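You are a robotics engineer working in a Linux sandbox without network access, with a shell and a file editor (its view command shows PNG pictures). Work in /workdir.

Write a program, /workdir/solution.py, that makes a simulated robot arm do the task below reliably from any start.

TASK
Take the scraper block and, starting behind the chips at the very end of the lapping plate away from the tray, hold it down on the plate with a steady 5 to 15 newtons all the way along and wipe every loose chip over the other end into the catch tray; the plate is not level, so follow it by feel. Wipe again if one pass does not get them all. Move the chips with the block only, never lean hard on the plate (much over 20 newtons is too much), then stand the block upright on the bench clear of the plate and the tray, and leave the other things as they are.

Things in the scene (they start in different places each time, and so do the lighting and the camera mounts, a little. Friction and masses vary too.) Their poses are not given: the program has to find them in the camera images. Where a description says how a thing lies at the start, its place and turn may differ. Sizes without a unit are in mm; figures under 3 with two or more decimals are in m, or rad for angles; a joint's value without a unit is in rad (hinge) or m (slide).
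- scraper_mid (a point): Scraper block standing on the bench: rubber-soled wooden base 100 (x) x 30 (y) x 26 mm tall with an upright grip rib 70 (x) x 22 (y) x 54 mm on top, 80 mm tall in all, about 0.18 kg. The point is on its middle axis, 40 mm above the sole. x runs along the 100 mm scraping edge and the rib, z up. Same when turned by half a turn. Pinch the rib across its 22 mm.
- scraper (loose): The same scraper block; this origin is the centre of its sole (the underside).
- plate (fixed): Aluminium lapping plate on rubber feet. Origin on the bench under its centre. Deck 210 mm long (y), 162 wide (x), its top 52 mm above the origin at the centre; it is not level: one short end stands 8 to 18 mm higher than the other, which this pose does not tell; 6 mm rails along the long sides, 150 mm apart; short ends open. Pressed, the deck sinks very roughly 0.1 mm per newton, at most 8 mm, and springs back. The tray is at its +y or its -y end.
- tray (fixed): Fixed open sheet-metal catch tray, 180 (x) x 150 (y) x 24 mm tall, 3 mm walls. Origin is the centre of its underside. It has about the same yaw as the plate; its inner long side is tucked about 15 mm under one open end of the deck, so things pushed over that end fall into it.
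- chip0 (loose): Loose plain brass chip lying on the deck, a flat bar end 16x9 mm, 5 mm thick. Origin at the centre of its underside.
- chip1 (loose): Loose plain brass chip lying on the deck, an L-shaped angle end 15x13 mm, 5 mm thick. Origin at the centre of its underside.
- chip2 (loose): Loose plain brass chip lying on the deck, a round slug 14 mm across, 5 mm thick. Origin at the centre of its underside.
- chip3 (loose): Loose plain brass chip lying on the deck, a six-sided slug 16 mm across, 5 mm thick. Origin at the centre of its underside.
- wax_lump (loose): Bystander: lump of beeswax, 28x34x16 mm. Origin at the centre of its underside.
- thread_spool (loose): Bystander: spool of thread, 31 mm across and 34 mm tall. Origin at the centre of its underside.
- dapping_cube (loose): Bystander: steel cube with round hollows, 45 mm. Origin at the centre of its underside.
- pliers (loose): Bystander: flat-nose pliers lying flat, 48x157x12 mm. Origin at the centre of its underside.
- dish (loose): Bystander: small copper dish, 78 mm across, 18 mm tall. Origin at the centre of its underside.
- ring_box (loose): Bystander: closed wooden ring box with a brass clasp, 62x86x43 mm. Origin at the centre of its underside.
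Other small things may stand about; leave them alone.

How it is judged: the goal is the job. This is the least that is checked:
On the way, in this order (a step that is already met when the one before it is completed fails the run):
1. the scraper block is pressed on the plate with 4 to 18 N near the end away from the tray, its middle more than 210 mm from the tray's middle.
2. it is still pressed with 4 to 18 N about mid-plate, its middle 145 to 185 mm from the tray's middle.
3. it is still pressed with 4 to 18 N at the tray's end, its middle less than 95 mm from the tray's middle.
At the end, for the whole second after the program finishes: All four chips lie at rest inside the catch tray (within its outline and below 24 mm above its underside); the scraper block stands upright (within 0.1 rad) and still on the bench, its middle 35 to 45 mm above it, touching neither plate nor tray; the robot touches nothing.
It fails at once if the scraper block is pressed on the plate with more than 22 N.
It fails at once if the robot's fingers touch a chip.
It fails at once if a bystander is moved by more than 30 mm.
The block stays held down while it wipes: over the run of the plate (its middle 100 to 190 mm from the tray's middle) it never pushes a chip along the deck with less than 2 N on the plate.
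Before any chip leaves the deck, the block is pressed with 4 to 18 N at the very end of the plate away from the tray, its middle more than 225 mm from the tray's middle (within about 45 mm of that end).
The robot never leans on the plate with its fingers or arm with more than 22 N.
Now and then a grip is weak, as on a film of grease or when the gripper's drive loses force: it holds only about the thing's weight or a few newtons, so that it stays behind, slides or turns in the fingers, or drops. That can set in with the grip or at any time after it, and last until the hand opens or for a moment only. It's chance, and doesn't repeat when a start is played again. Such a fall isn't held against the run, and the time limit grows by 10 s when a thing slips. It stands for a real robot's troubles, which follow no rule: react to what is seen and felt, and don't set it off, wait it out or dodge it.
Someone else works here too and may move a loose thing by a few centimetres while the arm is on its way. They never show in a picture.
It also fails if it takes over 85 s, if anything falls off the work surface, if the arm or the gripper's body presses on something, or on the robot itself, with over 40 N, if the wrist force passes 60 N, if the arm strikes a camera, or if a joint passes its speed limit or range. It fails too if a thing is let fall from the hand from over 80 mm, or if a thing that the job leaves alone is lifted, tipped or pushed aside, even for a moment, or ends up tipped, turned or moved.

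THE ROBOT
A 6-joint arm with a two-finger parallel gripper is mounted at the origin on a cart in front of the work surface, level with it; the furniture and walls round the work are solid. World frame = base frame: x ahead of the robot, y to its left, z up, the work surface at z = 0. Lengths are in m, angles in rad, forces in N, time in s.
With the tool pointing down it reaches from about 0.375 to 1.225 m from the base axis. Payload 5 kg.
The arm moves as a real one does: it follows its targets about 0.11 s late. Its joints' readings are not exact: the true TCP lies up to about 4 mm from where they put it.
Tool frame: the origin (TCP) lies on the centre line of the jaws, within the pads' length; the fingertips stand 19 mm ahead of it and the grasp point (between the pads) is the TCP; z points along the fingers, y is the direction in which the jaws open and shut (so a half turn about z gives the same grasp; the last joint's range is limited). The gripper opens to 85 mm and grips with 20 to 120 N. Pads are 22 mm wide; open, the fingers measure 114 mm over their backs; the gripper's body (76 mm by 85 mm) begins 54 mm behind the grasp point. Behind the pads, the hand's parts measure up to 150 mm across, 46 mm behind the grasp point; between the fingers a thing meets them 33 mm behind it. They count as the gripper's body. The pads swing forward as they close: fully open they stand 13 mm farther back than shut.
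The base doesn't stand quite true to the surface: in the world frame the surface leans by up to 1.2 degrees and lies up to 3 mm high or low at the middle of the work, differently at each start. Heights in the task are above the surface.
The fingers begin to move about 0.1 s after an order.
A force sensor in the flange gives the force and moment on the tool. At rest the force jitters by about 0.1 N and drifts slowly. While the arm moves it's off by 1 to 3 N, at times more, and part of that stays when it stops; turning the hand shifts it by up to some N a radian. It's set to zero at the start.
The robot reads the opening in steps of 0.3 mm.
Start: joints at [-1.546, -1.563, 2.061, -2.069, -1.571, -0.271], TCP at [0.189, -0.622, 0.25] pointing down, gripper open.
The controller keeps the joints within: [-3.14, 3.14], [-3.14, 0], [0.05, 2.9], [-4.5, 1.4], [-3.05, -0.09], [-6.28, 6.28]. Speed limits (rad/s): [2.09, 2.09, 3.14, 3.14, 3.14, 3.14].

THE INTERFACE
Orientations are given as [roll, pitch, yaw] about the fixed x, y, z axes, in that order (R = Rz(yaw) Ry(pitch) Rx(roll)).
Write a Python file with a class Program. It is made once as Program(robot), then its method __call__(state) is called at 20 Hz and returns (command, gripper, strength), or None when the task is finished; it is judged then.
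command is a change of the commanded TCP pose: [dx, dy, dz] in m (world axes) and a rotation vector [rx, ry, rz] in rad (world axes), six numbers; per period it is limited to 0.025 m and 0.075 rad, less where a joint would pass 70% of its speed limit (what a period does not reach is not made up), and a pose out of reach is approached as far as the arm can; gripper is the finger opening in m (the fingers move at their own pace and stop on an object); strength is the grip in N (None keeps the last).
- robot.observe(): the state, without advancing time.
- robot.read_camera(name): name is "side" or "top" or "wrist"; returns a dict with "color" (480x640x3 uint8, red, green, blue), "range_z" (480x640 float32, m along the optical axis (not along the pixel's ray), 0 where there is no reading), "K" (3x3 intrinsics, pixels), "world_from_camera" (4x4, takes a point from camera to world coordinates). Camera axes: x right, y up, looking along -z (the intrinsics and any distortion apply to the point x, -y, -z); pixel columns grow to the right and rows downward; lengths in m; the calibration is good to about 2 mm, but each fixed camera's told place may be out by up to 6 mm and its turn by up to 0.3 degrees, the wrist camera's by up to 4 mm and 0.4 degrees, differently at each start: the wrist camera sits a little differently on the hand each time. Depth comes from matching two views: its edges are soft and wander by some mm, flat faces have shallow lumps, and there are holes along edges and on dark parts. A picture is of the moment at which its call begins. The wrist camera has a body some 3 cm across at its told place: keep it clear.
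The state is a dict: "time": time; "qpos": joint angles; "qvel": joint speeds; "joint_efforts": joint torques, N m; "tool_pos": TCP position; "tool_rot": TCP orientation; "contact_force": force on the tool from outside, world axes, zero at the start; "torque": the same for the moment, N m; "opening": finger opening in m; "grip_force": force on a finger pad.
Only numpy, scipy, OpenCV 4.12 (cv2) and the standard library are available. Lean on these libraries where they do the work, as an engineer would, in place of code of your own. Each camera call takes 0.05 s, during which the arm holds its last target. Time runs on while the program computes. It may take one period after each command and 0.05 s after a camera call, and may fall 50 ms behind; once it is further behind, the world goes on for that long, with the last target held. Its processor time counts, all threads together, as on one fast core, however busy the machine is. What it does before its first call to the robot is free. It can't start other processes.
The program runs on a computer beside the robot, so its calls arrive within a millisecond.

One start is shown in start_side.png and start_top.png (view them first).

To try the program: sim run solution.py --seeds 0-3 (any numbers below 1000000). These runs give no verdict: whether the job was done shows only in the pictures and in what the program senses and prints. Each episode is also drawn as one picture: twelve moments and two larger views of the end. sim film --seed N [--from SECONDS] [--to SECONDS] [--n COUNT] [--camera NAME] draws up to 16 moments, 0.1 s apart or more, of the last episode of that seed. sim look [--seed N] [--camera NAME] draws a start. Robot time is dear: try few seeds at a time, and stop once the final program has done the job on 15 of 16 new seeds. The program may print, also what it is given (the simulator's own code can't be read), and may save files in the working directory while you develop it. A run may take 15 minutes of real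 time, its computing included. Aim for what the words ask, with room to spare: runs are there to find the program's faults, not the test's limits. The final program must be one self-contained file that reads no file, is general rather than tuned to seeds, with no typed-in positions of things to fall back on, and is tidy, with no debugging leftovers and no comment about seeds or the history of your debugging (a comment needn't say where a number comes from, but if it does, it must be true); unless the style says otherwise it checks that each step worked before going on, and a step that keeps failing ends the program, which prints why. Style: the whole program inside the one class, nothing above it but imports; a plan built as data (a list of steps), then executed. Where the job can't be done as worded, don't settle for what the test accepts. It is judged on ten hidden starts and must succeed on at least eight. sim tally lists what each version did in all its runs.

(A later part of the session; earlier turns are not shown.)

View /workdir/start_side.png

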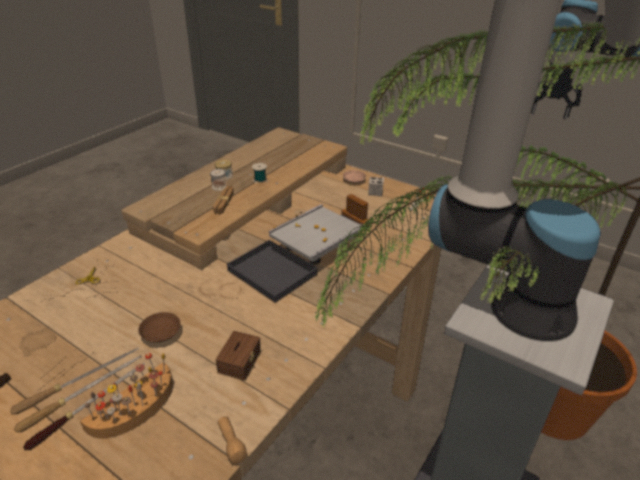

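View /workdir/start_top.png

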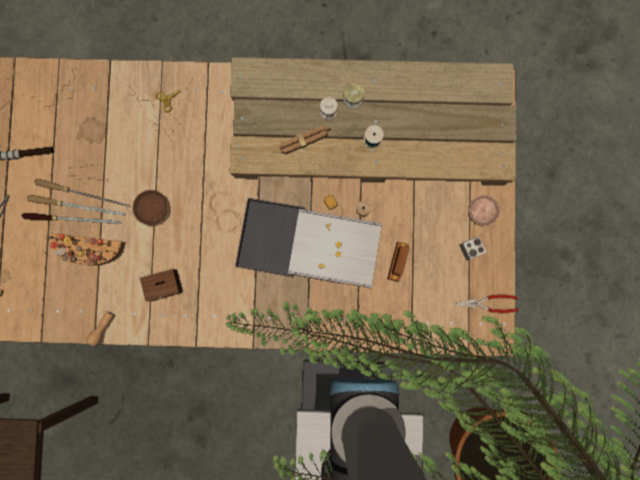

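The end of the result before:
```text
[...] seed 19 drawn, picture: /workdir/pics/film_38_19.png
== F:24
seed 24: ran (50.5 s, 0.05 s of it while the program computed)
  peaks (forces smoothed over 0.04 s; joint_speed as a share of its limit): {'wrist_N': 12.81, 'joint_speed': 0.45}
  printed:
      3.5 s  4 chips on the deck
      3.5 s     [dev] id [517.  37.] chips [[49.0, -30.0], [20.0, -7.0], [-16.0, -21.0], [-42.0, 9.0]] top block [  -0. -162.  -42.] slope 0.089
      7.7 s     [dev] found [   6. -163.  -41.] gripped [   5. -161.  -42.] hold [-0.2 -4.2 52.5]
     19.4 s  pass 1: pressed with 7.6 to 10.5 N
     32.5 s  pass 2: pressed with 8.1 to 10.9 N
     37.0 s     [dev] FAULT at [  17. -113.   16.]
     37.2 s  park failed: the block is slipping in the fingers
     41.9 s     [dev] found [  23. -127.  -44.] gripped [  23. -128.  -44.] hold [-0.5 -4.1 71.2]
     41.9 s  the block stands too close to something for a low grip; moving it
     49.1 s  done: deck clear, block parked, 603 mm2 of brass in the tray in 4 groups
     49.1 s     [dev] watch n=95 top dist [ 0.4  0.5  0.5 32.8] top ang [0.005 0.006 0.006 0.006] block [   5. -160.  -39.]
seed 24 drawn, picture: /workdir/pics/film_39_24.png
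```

```bash
cd /workdir; sim film --seed 18 --from 43 --to 58 --n 16 --camera side; python3 - <<'E'
import cv2,glob,os
f=max(glob.glob('/workdir/pics/part*'),key=os.path.getmtime);print(f)
i=cv2.imread(f);h,w=i.shape[0]//4,i.shape[1]//4
import numpy as np
t=[cv2.resize(i[r*h+30:r*h+170,c*w+50:c*w+210],None,fx=2.5,fy=2.5) for r in range(4) for c in range(4)]
cv2.imwrite('/tmp/a.png',np.vstack([np.hstack(t[k*4:k*4+4]) for k in range(4)]))
E
```

View /tmp/a.png

```bash
cd /workdir; cat solution.py; awk 'length>120' solution.py
```

```text
picture: /workdir/pics/part_5_18.png
/workdir/pics/part_5_18.png
```

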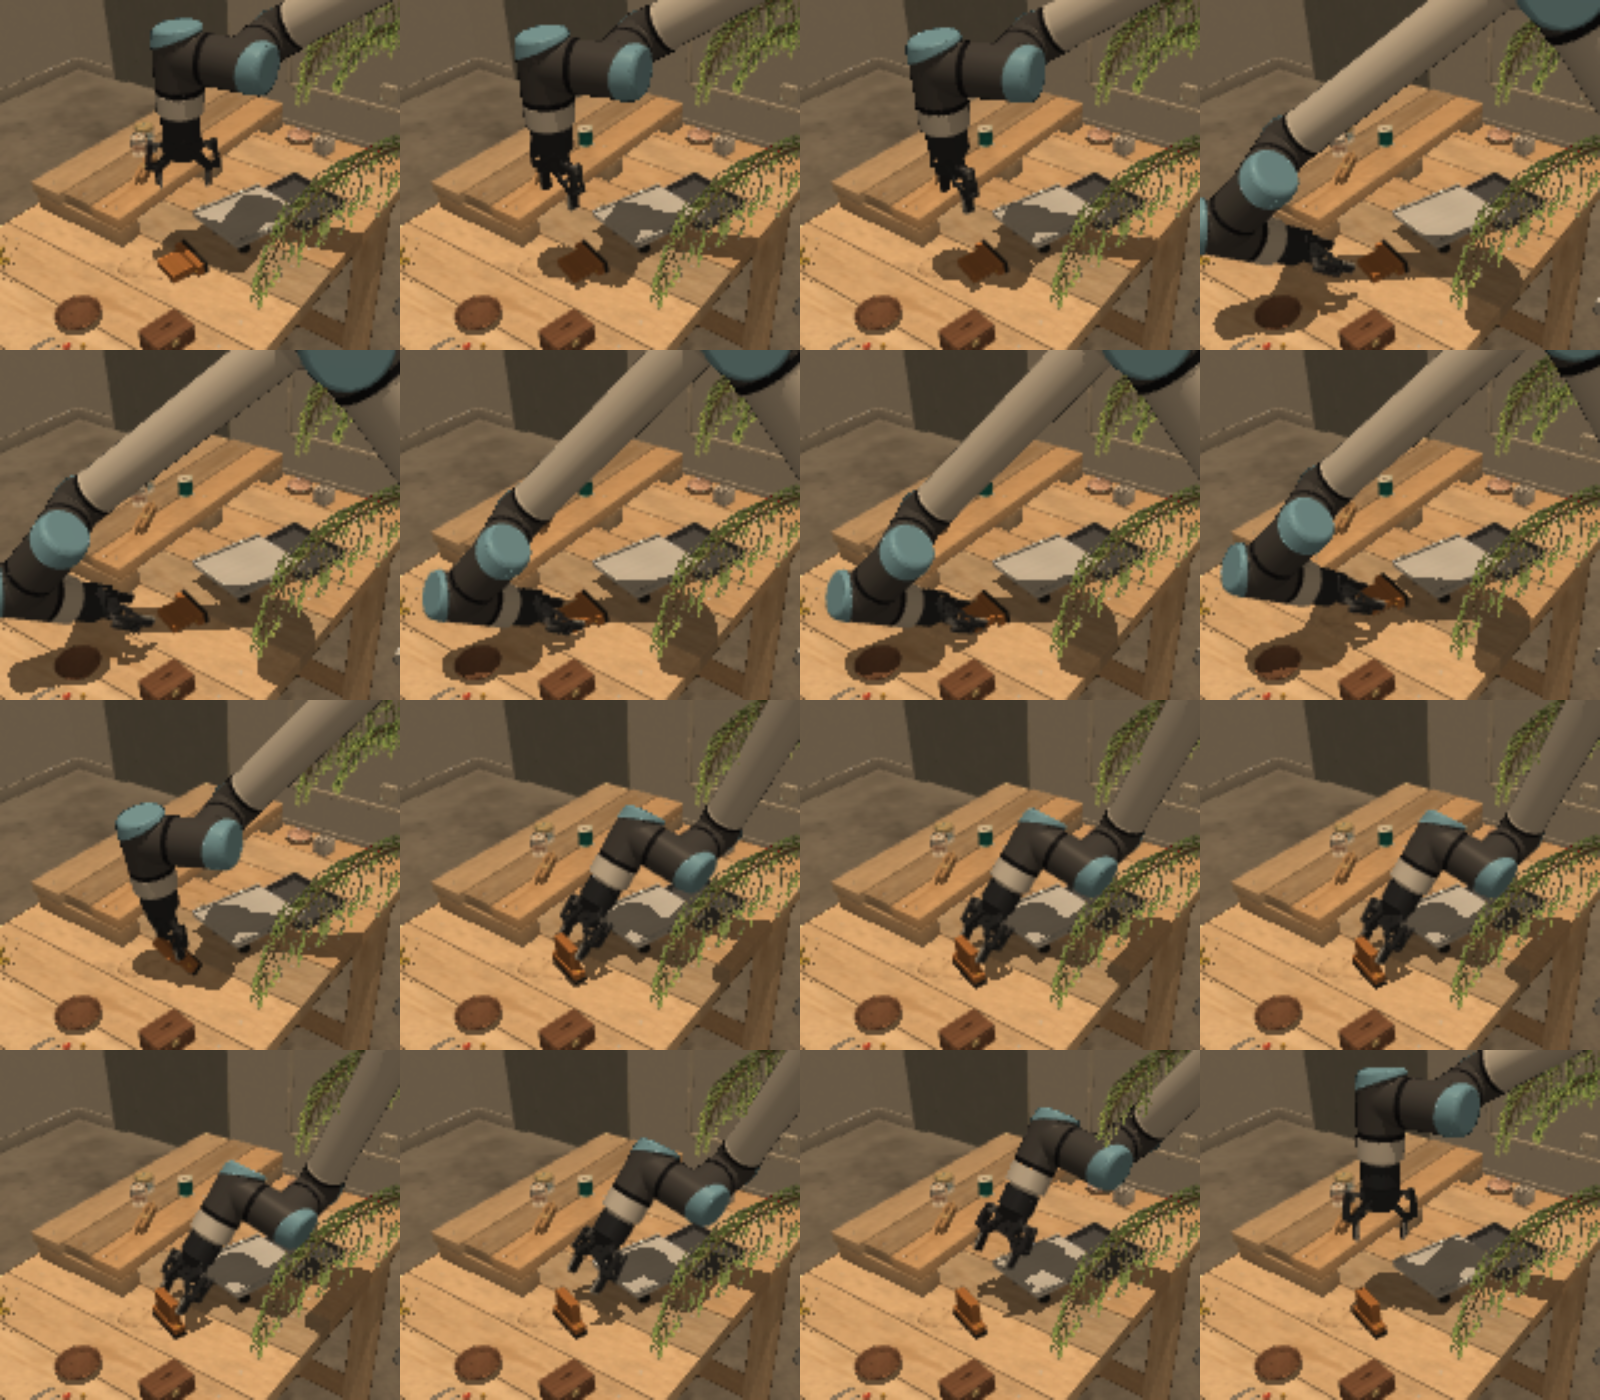

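```text
import cv2
import numpy as np
from scipy.spatial.transform import Rotation


class Program:
    """Wipes the chips off the lapping plate into the tray with the scraper block.

    The plan is a list of steps, each a generator that yields one arm command per period.
    Poses are 4x4 matrices in the world frame. The block's frame is at the centre of its sole.
    Places on the deck are given as lane (across, away from the robot), run (along, towards
    the tray) and height, all measured from the middle of the deck's top.
    """

    PERIOD = 0.05

    # The things, in m.
    DECK_LENGTH, DECK_WIDTH, DECK_TOP, RAIL_GAP = 0.210, 0.162, 0.052, 0.150
    TRAY_RUN, TRAY_LENGTH, TRAY_WIDTH = 0.165, 0.150, 0.180
    SOLE_LENGTH, SOLE_WIDTH = 0.100, 0.030
    RIB_LENGTH, RIB_WIDTH, RIB_TOP = 0.070, 0.022, 0.080
    CHIP_RADIUS = 0.009

    # The hand.
    DOWN = np.diag([1.0, -1.0, -1.0, 1.0])  # from an upright frame to the tool pointing down
    FINGERTIP = 0.019
    OPEN, WIDE = 0.042, 0.085
    STRENGTH = 110.0
    GRIP_HEIGHT = 0.052  # TCP above the sole: low, for a short lever against the drag
    BUMP = 12.0  # N against the motion that stops a move

    # The wipe.
    PRESS, PRESS_LOW, PRESS_HIGH = 10.0, 6.0, 17.0
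    PRESS_GAIN = 0.00022  # m/s off the deck per N of error
    GRADE_GAIN = 0.13  # change of the felt slope per N of error and m of travel
    CREEP = 0.0013  # m/s when about to make contact
    WIPE_SPEED = 0.040
    EASE_IN = 0.004  # m/s along the deck while the pressure builds, so that the sole does not stick
    FIRST_RUN, LAST_RUN = -0.088, 0.095  # the last puts the leading edge 5 mm over the end
    LANE_LIMIT = 0.019  # leaves 6 mm to the rail
    CARRY_HEIGHT = 0.016  # clears chips and rails, yet a slipping block stays between the fingers
    PARK_GAP = 0.050  # least distance from the parked block's middle to the deck

    # Standing a fallen block up.
    PINCH = 0.058  # distance of the pinch from the sole
    LEAN = 0.96  # of the hand from the vertical at the pinch
    SAG = 0.07  # the rib is thinner than the base, so it lies sloping down

    MAX_FAILURES, MAX_PASSES = 3, 6

    class Failed(Exception):
        """A step did not work; the message says why."""

    def __init__(self, robot):
        self.robot = robot
        self.state = robot.observe()
        self.target = self.tool()
        self.jaws = self.state["opening"]
        self.zero = np.zeros(3)  # force reading without contact
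        self.eye = None  # wrist camera in the tool frame
        self.bench = None  # plane z = a x + b y + c
        self.deck = None
        self.toward = 1  # side of the deck frame's y axis on which the tray stands
        self.block = None  # where the block was last seen
        self.fallen = None  # where it lies, if it has fallen over
        self.spot = None  # where to stand it on the bench
        self.hold = None  # block in the tool frame; None while the hand is empty
        self.jaw_centre = 0.0  # tool y at which the wrist camera sees a gripped rib
        self.chips = None  # rows of (lane, run); None from a wipe until its inspection
        self.lane = self.run = self.height = 0.0
        self.grade = 0.0  # felt slope of the deck, on top of the seen one
        self.passes = 0
        plan = [
            # name, action, where to resume if it fails
            ("survey", self.survey, "survey"),
            ("measure plate", self.measure_plate, "measure plate"),
            ("find block", self.find_block, "find block"),
            ("right block", self.right_block, "find block"),
            ("grip", self.grip, "find block"),
            ("make room", self.make_room, "find block"),
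            ("lift", self.lift, "find block"),
            ("touch down", self.touch_down, "find block"),
            ("wipe", self.wipe, "find block"),
            ("inspect", self.inspect, "find block"),
            ("park", self.park, "find block"),
            ("verify", self.verify, "verify"),
        ]
        self.runner = self.execute(plan)

    def __call__(self, state):
        self.state = state
        command = next(self.runner, None)
        return None if command is None else (command, self.jaws, self.STRENGTH)

    def execute(self, plan):
        """Take the steps in order; a step may return the name of another to go on with."""
        names = [name for name, _, _ in plan]
        failures = dict.fromkeys(names, 0)
        index = 0
        while index < len(plan):
            name, action, resume = plan[index]
            try:
                following = yield from action()
            except self.Failed as reason:
                self.say(f"{name} failed: {reason}")
                failures[name] += 1
                yield from self.recover()
                if failures[name] > self.MAX_FAILURES:
                    self.say(f"giving up, as {name} keeps failing: {reason}")
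                    return
                following = resume
            index = names.index(following) if following else index + 1

    def say(self, text):
        print(f"{self.state['time']:5.1f} s  {text}")

    def require(self, condition, reason):
        if not condition:
            raise self.Failed(reason)

    # ---------------------------------------------------------------- steps

    def survey(self):
        """Find the plate, the tray's side and the block roughly, with the top camera."""
        yield from self.wait(self.PERIOD)
        self.eye = np.linalg.inv(self.tool()) @ self.robot.read_camera("wrist")["world_from_camera"]
        points, color = self.look("top")
        self.bench = self.see_bench(points)
        self.deck = self.see_deck(points)
        self.toward = self.see_tray_side(points, color)
        self.block = self.see_block(points, color)

    def measure_plate(self):
        """Measure bench, deck and chips from close by."""
        yield from self.move(self.viewpoint(self.deck, 0.29), speed=0.25, guarded=False)
        yield from self.tare()
        points, color = self.look("wrist")
        self.bench = self.see_bench(points)
        self.deck = self.see_deck(points)
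        self.chips = self.see_chips(points, color)
        self.require(len(self.chips), "no chips in sight on the deck")
        self.say(f"{len(self.chips)} chips on the deck")

    def find_block(self):
        """Look for the block from here, above where it was last seen, then along the plate."""
        views = [self.target] + [self.viewpoint(self.station(0, run), 0.29) for run in (-0.2, 0.0, 0.2)]
        if self.block is not None:
            views.insert(1, self.viewpoint(self.block, 0.24))
        for view in views:
            if view is not self.target:
                yield from self.move(view)
            points, color = self.look("wrist")
            block = self.see_block(points, color)
            if block is not None:
                self.block = block
                return "verify" if self.parked() and self.swept() else "grip"
            self.fallen = self.see_fallen_block(points)
            if self.fallen is not None:
                return "right block"
        raise self.Failed("the block is nowhere to be seen")

    def right_block(self):
        """Pinch the fallen block by the ends of its rib with the hand leaning, and swing it upright."""
        self.say("the block has fallen over; standing it up")
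        self.jaws = self.WIDE
        yield from self.move(self.fallen @ self.shift(-0.03, self.eye[1, 3], 0.22) @ self.DOWN, guarded=False)
        points, _ = self.look("wrist")
        fallen = self.see_fallen_block(points)
        self.require(fallen is not None, "the fallen block is no longer under the hand")
        self.block = self.on_bench(fallen @ self.turn("z", np.pi / 2))

        def hand(height, pitch, back=0.0):
            pinch = fallen @ self.shift(0, self.jaw_centre, height) @ self.turn("y", pitch)
            return pinch @ self.shift(0, 0, back) @ self.DOWN

        lying, standing = -self.LEAN, -self.LEAN + np.pi / 2 + self.SAG
        x, y, z = self.into(hand(0.021, lying), points[self.above(self.bench, points) > 0.012]).T
        in_the_way = (abs(x) < 0.05) & (abs(y) < 0.08) & (z < 0.02) & ((abs(y) > 0.055) | (z < -0.04))
        self.require(in_the_way.sum() < 100, "no room for the hand beside the fallen block")
        yield from self.move(hand(0.021, lying, 0.09), guarded=False)
        yield from self.tare()
        yield from self.move(hand(0.021, lying), speed=0.06)
        self.jaws = 0.0
        yield from self.wait(0.6)
        try:
            self.check_jaws(self.RIB_LENGTH)
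            yield from self.move(hand(self.PINCH + 0.014, lying), settle=0)
            yield from self.move(hand(self.PINCH + 0.014, standing), guarded=False)
            self.check_jaws(self.RIB_LENGTH)
            yield from self.move(hand(self.PINCH + 0.006, standing), guarded=False)
            yield from self.lower(2 * self.CREEP, 0.012)
        except self.Failed as reason:
            self.say(f"lost hold of the block: {reason}")
        self.jaws = self.WIDE
        yield from self.wait(0.5)
        yield from self.move(self.target @ self.shift(0, 0, -0.10), settle=0, guarded=False)
        yield from self.move(self.viewpoint(self.block, 0.24), guarded=False)
        yield from self.tare()
        return "find block"

    def grip(self):
        """Line up over the rib, following it if it has been moved, go down and pinch it."""
        self.jaws = self.OPEN
        for _ in range(4):
            aimed = self.block
            yield from self.move(aimed @ self.shift(0, self.jaw_centre, 0.125) @ self.DOWN)
            points, color = self.look("wrist")
            block = self.see_block(points, color)
            self.require(block is not None, "the block is no longer under the hand")
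            self.block = block
            distance, angle = self.difference(aimed, block)
            if distance < 0.004 and angle < 0.06:
                break
        else:
            raise self.Failed("the block does not stay in one place")
        height = max(self.GRIP_HEIGHT, self.see_finger_floor(points) + self.FINGERTIP + 0.004)
        self.require(height < self.RIB_TOP + 0.010, "no room for the fingers beside the block")
        yield from self.tare()
        for stage, speed in ((0.108, 0.14), (height, 0.06)):
            yield from self.move(block @ self.shift(0, self.jaw_centre, stage) @ self.DOWN, speed, settle=0.1)
        self.jaws = 0.0
        yield from self.wait(0.7)
        self.check_jaws()
        hold = self.see_hold()
        self.require(hold is not None and abs(hold[0, 3]) < 0.012, "the rib is not squarely between the pads")
        self.take_hold(hold)
        self.jaw_centre = hold[1, 3]
        if self.spot is None:
            self.spot = self.clear_of_plate(self.block)

    def make_room(self):
        """If the block could only be gripped high up, stand it in the open and grip it again."""
        if self.hold[2, 3] < self.GRIP_HEIGHT + 0.008:
            return None
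        self.say("the block stands too close to something for a low grip; moving it")
        yield from self.carry(self.shift(0, 0, 0.008) @ self.block)
        yield from self.stand_block(self.spot)
        yield from self.let_go()
        return "find block"

    def lift(self):
        """Raise the block to just above the deck and decide what is left to do."""
        lane, run, _ = self.place(self.block)
        rise = self.station(lane, max(run, -self.DECK_LENGTH / 2), self.CARRY_HEIGHT)[2, 3] - self.block[2, 3]
        yield from self.carry(self.shift(0, 0, rise) @ self.block)
        if self.chips is None:
            return "inspect"
        if self.swept():
            return "park"
        self.note_chips()

    def touch_down(self):
        """Bring the block down behind the chips at the far end and build up the pressure."""
        self.require(self.passes < self.MAX_PASSES, f"chips are still left after {self.passes} passes")
        _, run, _ = self.place(self.block)
        if run > self.FIRST_RUN + 0.01:
            yield from self.carry(self.station(self.lane, self.FIRST_RUN, self.CARRY_HEIGHT))
        for _ in range(2):
            self.lane, self.run = self.choose_start()
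            yield from self.carry(self.station(self.lane, self.run, self.CARRY_HEIGHT), speed=0.08)
            self.note_chips()
            if self.choose_start()[1] > self.run - 0.003:
                break
        self.height, self.grade = 0.006, 0.0
        yield from self.carry(self.station(self.lane, self.run, self.height))
        yield from self.tare()
        while self.pressure() < 1.5:
            self.require(self.height > -0.006, "the deck is not felt where it was seen")
            yield from self.slide(0.0, -self.CREEP - np.clip(2 * self.height, 0.0, 0.003))
        self.require(self.height < 0.002, "the block came down on something lying on the deck")
        for goal in np.linspace(self.PRESS_LOW, self.PRESS, 12):
            yield from self.press(self.EASE_IN, goal)
        yield from self.build_pressure(self.EASE_IN)

    def wipe(self):
        """Push to the tray's end under force control, pausing whenever the pressure sags."""
        self.passes += 1
        speed, felt = self.EASE_IN, []
        while self.run < self.LAST_RUN:
            if self.pressure() < self.PRESS_LOW:
                speed = 0.0
                yield from self.build_pressure(speed)
            speed = min(1.2 * speed + 0.0005, self.WIPE_SPEED, 0.008 + 3 * (self.LAST_RUN - self.run))
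            yield from self.press(speed)
            felt.append(self.pressure())
        for _ in range(4):
            yield from self.press(0.0)
        self.chips = None
        self.say(f"pass {self.passes}: pressed with {min(felt):.1f} to {max(felt):.1f} N")
        self.take_hold(self.see_hold())

    def inspect(self):
        """Return above the wiped lane, looking for chips from three places."""
        _, run, _ = self.place(self.block)
        found = []
        for stop in (max(run, self.LAST_RUN - 0.02), 0.0, self.FIRST_RUN):
            yield from self.carry(self.station(self.lane, stop, self.CARRY_HEIGHT))
            found.append(self.see_chips(*self.look("wrist")))
        self.chips = np.vstack(found)
        return "park" if self.swept() else "touch down"

    def park(self):
        """Stand the block on a free patch of bench and see that it stays up."""
        edge = self.station(self.lane, -self.DECK_LENGTH / 2, self.CARRY_HEIGHT)
        yield from self.carry(edge)
        self.spot = self.see_free_spot(self.look("wrist")[0])
        yield from self.stand_block(self.spot)
        yield from self.let_go()
        block = self.see_block(*self.look("wrist"))
        self.require(block is not None, "the block is not standing where it was put")
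        self.block = block
        self.require(self.parked(), "the block stands too near the plate")

    def verify(self):
        """With the hand empty, look at the whole deck, aslant so as to see into the tray under its end."""
< truncated lines 316-444 >
...om self.slide(along, self.PRESS_GAIN * error + self.grade * along)

    def build_pressure(self, along):
        """Press until the force is nearly right, watching that the block does not give way instead."""
        for tick in range(50):
            if self.pressure() > self.PRESS - 2.0:
                return
            if tick % 5 == 4:
                self.watch_hold()
            yield from self.press(along)
        raise self.Failed("the pressure does not build up")

    # ---------------------------------------------------------------- motion

    def tool(self):
        pose = self.shift(*self.state["tool_pos"])
        pose[:3, :3] = Rotation.from_euler("xyz", self.state["tool_rot"]).as_matrix()
        return pose

    def step_to(self, pose):
        rotation = Rotation.from_matrix(pose[:3, :3] @ self.target[:3, :3].T).as_rotvec()
        command = np.r_[pose[:3, 3] - self.target[:3, 3], rotation]
        self.target = pose
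        yield command

    def wait(self, seconds):
        for _ in range(round(seconds / self.PERIOD)):
            yield np.zeros(6)

    def tare(self):
        """At rest and free of contact: zero the force and take the arm's pose as the target."""
        readings = []
        for _ in range(5):
            yield np.zeros(6)
            readings.append(self.state["contact_force"])
        self.zero = np.mean(readings[1:], axis=0)
        self.target = self.tool()

    def move(self, goal, speed=0.16, settle=0.25, guarded=True, watch=None):
        """Minimum-jerk straight move at a mean speed; watch is called every other period."""
        start = self.target
        travel = goal[:3, 3] - start[:3, 3]
        rotation = Rotation.from_matrix(goal[:3, :3] @ start[:3, :3].T).as_rotvec()
        distance = np.linalg.norm(travel)
        duration = max(distance / speed, np.linalg.norm(rotation) / 0.65, 2.2 * np.sqrt(distance))
        count = int(duration / self.PERIOD) + 1
        for tick in range(1, count + round(settle / self.PERIOD) + 1):
            u = min(tick / count, 1.0)
            share = u**3 * (10 - 15 * u + 6 * u**2)
            pose = self.shift(*(start[:3, 3] + share * travel))
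            pose[:3, :3] = Rotation.from_rotvec(share * rotation).as_matrix() @ start[:3, :3]
            yield from self.step_to(pose)
            if guarded and (self.zero - self.state["contact_force"]) @ travel > self.BUMP * max(distance, 0.005):
                yield from self.step_to(self.tool())
                raise self.Failed("the hand ran into something")
            if watch and tick % 2 == 0:
                watch()

    # ---------------------------------------------------------------- geometry

    @staticmethod
    def shift(x, y, z):
        pose = np.eye(4)
        pose[:3, 3] = x, y, z
        return pose

    @staticmethod
    def turn(axis, angle):
        pose = np.eye(4)
        pose[:3, :3] = Rotation.from_euler(axis, angle).as_matrix()
        return pose

    @staticmethod
    def into(frame, points):
        return (points - frame[:3, 3]) @ frame[:3, :3]

    @staticmethod
    def above(plane, points):
        return points[..., 2] - points[..., :2] @ plane[:2] - plane[2]

    @staticmethod
    def difference(first, second):
        """Distance and angle between two poses."""
        rotation = Rotation.from_matrix(first[:3, :3].T @ second[:3, :3])
        return np.linalg.norm(first[:3, 3] - second[:3, 3]), rotation.magnitude()

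    @staticmethod
    def plane_of(frame):
        slope = -frame[:2, 2] / frame[2, 2]
        return np.r_[slope, frame[2, 3] - slope @ frame[:2, 3]]

    def frame_on(self, plane, xy, heading):
        """Upright frame on a plane, its x axis along the heading and away from the robot."""
        z = np.array([-plane[0], -plane[1], 1.0])
        x = np.r_[heading, plane[:2] @ heading] * np.copysign(1, heading[0])
        axes = np.column_stack([x, np.cross(z, x), z])
        pose = self.shift(*xy, plane[:2] @ xy + plane[2])
        pose[:3, :3] = axes / np.linalg.norm(axes, axis=0)
        return pose

    def on_bench(self, frame):
        return self.frame_on(self.bench, frame[:2, 3], frame[:2, 0])

    def viewpoint(self, frame, distance, lean=0.0):
        """Tool pose from which the wrist camera looks at the bench under a frame."""
        return self.on_bench(frame) @ self.turn("x", lean) @ self.shift(-0.01, self.eye[1, 3], distance) @ self.DOWN

    def station(self, lane, run, height=0.0):
        return self.deck @ self.shift(lane, self.toward * run, height)

    def deck_coordinates(self, points):
        return self.into(self.deck, points) * (1, self.toward, 1)

    def place(self, frame):
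        return self.deck_coordinates(frame[:3, 3])

    def deck_gap(self, frame):
        """How far a frame's origin is outside the deck's outline; negative inside."""
        lane, run, _ = self.place(frame)
        return max(abs(lane) - self.DECK_WIDTH / 2, abs(run) - self.DECK_LENGTH / 2)

    # ---------------------------------------------------------------- vision

    @staticmethod
    def unproject(shot, pose, stride=1):
        """Depth image to points in the frame in which the camera has that pose; holes are NaN."""
        depth, K = shot["range_z"][::stride, ::stride], shot["K"]
        row, col = np.indices(depth.shape) * stride
        rays = np.dstack([(col - K[0, 2]) / K[0, 0], (K[1, 2] - row) / K[1, 1], -np.ones(depth.shape)])
        return (rays * np.where(depth > 0, depth, np.nan)[..., None]) @ pose[:3, :3].T + pose[:3, 3]

    def look(self, camera):
        """World points and colours, without the hand and what it holds."""
        shot = self.robot.read_camera(camera)
        points = self.unproject(shot, shot["world_from_camera"])
        if camera == "wrist":
            reach = self.FINGERTIP + 0.004 if self.hold is None else self.hold[2, 3] + 0.002
            own = (self.into(self.tool(), points)[..., 2] < reach).astype(np.uint8)
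            points[cv2.dilate(own, np.ones((13, 13), np.uint8)) > 0] = np.nan
        return points, shot["color"].astype(np.float32)

    def fit_plane(self, points, tolerances):
        """Least-squares plane through the points within ever tighter tolerances of it."""
        self.require(len(points) > 50, "too few depth readings")
        plane = np.array([0.0, 0.0, np.median(points[:, 2])])
        for tolerance in tolerances:
            near = points[abs(self.above(plane, points)) < tolerance]
            plane = np.linalg.lstsq(np.c_[near[:, :2], np.ones(len(near))], near[:, 2], rcond=None)[0]
        return plane

    @staticmethod
    def blobs(mask, least):
        """Masks of the connected patches that have at least so many pixels, specks removed."""
        mask = mask & (cv2.medianBlur(mask.astype(np.uint8), 5) > 0)
        count, labels, stats, _ = cv2.connectedComponentsWithStats(mask.astype(np.uint8))
        return [labels == i for i in range(1, count) if stats[i, cv2.CC_STAT_AREA] >= least]

    @staticmethod
    def rectangle(points):
        """Centre, (long, short) size and long direction of the outline seen from above."""
        centre, size, angle = cv2.minAreaRect(points[:, :2].astype(np.float32) * 1000)
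        angle = np.radians(angle + (90 if size[0] < size[1] else 0))
        return np.array(centre) / 1000, np.sort(size)[::-1] / 1000, np.array([np.cos(angle), np.sin(angle)])

    @staticmethod
    def blueness(color):
        """Blue against red and green: low for brass and wood, and little changed by shadow."""
        return (color[..., 2] + 4) / (color[..., :2].mean(axis=-1) + 4)

    def see_bench(self, points):
        sample = points[::4, ::4].reshape(-1, 3)
        return self.fit_plane(sample[abs(sample[:, 2]) < 0.03], (0.02, 0.008, 0.004, 0.003))

    def see_deck(self, points):
        """The flat patch at the deck's height that best matches its size."""
        best, least = None, 0.04
        for blob in self.blobs(abs(self.above(self.bench, points) - self.DECK_TOP) < 0.02, 1500):
            patch = points[blob]
            plane = self.fit_plane(patch[::3], (0.02, 0.006, 0.003, 0.002))
            centre, size, along = self.rectangle(patch[abs(self.above(plane, patch) - 0.003) < 0.006])
            misfit = abs(size - (self.DECK_LENGTH, self.DECK_WIDTH)).sum()
            if misfit < least:
                best, least = self.frame_on(plane, centre, np.array([along[1], -along[0]])), misfit
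        self.require(best is not None, "the plate is not in sight")
        return best

    def see_tray_side(self, points, color):
        """The end of the deck beyond which there is grey metal in place of wood."""
        local = self.into(self.deck, points)
        low = (abs(local[..., 0]) < self.RAIL_GAP / 2) & (self.above(self.bench, points) < 0.015)
        warmth = color[..., :2].mean(axis=-1) - color[..., 2]
        ends = [warmth[low & (abs(side * local[..., 1] - self.TRAY_RUN) < 0.05)] for side in (1, -1)]
        self.require(min(map(len, ends)) > 100, "an end of the plate is hidden")
        plus, minus = map(np.median, ends)
        self.require(abs(plus - minus) > 10, "the tray is not in sight")
        return 1 if plus < minus else -1

    def see_block(self, points, color):
        """Pose of the block standing on the bench or the deck, from the top of its rib, or None."""
        nearby = np.linalg.norm(points[..., :2] - self.deck[:2, 3], axis=-1) < 0.35
        wooden = nearby & (color[..., 0] > color[..., 1])
        best, least = None, 0.035
        for plane, on_deck in ((self.bench, False), (self.plane_of(self.deck), True)):
            height = self.above(plane, points)
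            for blob in self.blobs(wooden & (abs(height - self.RIB_TOP) < 0.010), 50):
                centre, size, along = self.rectangle(points[blob & (height > np.median(height[blob]) - 0.005)])
                pose = self.frame_on(plane, centre + plane[:2] * self.RIB_TOP, along)
                misfit = abs(size - (self.RIB_LENGTH, self.RIB_WIDTH)).sum()
                if misfit < least and on_deck == (self.deck_gap(pose) < 0.005):
                    best, least = pose, misfit
        return best

    def see_fallen_block(self, points):
        """For a block on its side: a frame on the bench under the pinch, x towards the sole; or None."""
        off_deck = (abs(self.into(self.deck, points)[..., :2]) > (0.09, self.DECK_LENGTH / 2 + 0.006)).any(axis=-1)
        for blob in self.blobs(off_deck & (abs(self.above(self.bench, points) - 0.027) < 0.009), 2000):
            centre, size, along = self.rectangle(points[blob])
            if abs(size - (self.SOLE_LENGTH, self.RIB_TOP)).max() > 0.012:
                continue
            for side in (1, -1):
                frame = self.frame_on(self.bench, centre, along) @ self.turn("z", side * np.pi / 2)
                x, y, _ = self.into(frame, points[blob]).T
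                rib = y[x < -0.01]
                if abs(np.ptp(rib) - self.RIB_LENGTH) < 0.010:
                    top = np.percentile(x, 0.5)
                    return frame @ self.shift(top + self.RIB_TOP - self.PINCH, np.percentile(rib, (2, 98)).mean(), 0)
        return None

    def see_hold(self):
        """Pose of the block in the tool frame, from the top and near end of its rib, or None."""
        if self.state["opening"] < self.RIB_WIDTH - 0.005:
            return None
        points = self.unproject(self.robot.read_camera("wrist"), self.DOWN @ self.eye, 2).reshape(-1, 3)
        x, y, z = points.T
        between = (abs(y + self.jaw_centre) < 0.02) & (abs(x - 0.015) < 0.045) & (abs(z - 0.012) < 0.033)
        x, y, z = points[between].T
        middle = abs(y + self.jaw_centre) < 0.004
        core = middle & (x < 0.02)
        if core.sum() < 100:
            return None
        line = np.array([0.0, np.median(z[core])])
        for tolerance in (0.01, 0.003, 0.0015):
            near = core & (abs(z - np.polyval(line, x)) < tolerance)
            if near.sum() < 50:
                return None
            line = np.polyfit(x[near], z[near], 1)
        top = abs(z - np.polyval(line, x)) < 0.002
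        end = np.percentile(x[top & middle], 99)
        centre = np.percentile(y[top & (x > end - 0.015)], (2, 98)).mean()
        corner = self.shift(end, centre, np.polyval(line, end)) @ self.turn("y", -np.arctan(line[0]))
        return self.DOWN @ corner @ self.shift(-self.RIB_LENGTH / 2, 0, -self.RIB_TOP)

    def see_finger_floor(self, points):
        """Height above the block's sole of whatever lies where the open fingers will go."""
        x, y, z = self.into(self.block, points).reshape(-1, 3).T
        beside = np.sort(z[(abs(x) < 0.017) & (abs(y) > 0.028) & (abs(y) < 0.042)])
        return beside[-40] if len(beside) >= 40 else 0.0

    def see_chips(self, points, color):
        """Lane and run of the raised brass patches on the deck; also trims the deck's height."""
        local = self.deck_coordinates(points)
        inside = (abs(local[..., :2]) < (self.RAIL_GAP / 2, self.DECK_LENGTH / 2)).all(axis=-1)
        inside &= abs(local[..., 2] - 0.003) < 0.008
        if inside.sum() < 2000:
            return np.zeros((0, 2))
        level = np.median(local[inside, 2])
        self.deck = self.deck @ self.shift(0, 0, level)
        blue = self.blueness(color)
        patches = [np.median(local[blob], axis=0)
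                   for blob in self.blobs(inside & (blue < 0.6 * np.median(blue[inside])), 50)]
        return np.array([patch[:2] for patch in patches if patch[2] > level + 0.0015]).reshape(-1, 2)

    def see_brass_in_tray(self, points, color):
        """Number and total outline area of the brass patches in the tray."""
        local = self.deck_coordinates(points) - (0, self.TRAY_RUN, 0)
        inside = (abs(local[..., :2]) < (self.TRAY_WIDTH / 2 - 0.008, self.TRAY_LENGTH / 2 - 0.004)).all(axis=-1)
        inside &= self.above(self.bench, points) < 0.02
        self.require(inside.sum() > 2000, "the tray is not in sight")
        blue = self.blueness(color)
        outlines = [cv2.convexHull(local[blob, :2].astype(np.float32))
                    for blob in self.blobs(inside & (blue < 0.6 * np.median(blue[inside])), 30)]
        return len(outlines), sum(map(cv2.contourArea, outlines))

    def see_free_spot(self, points):
        """The chosen parking place, or the nearest to it with nothing seen in the way."""
        things = points[self.above(self.bench, points) > 0.007]
        offsets = [(x, y) for x in (0, 0.025, -0.025, 0.05, -0.05) for y in (0, 0.025, -0.025)]
        for x, y in sorted(offsets, key=np.linalg.norm):
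            spot = self.spot @ self.shift(x, y, 0)
            crowding = (abs(self.into(spot, things)[:, :2]) < (self.SOLE_LENGTH / 2 + 0.008, 0.03)).all(axis=1)
            if crowding.sum() < 150 and self.deck_gap(spot) > self.PARK_GAP - 0.003:
                return spot
        raise self.Failed("no free patch of bench for the block")
```

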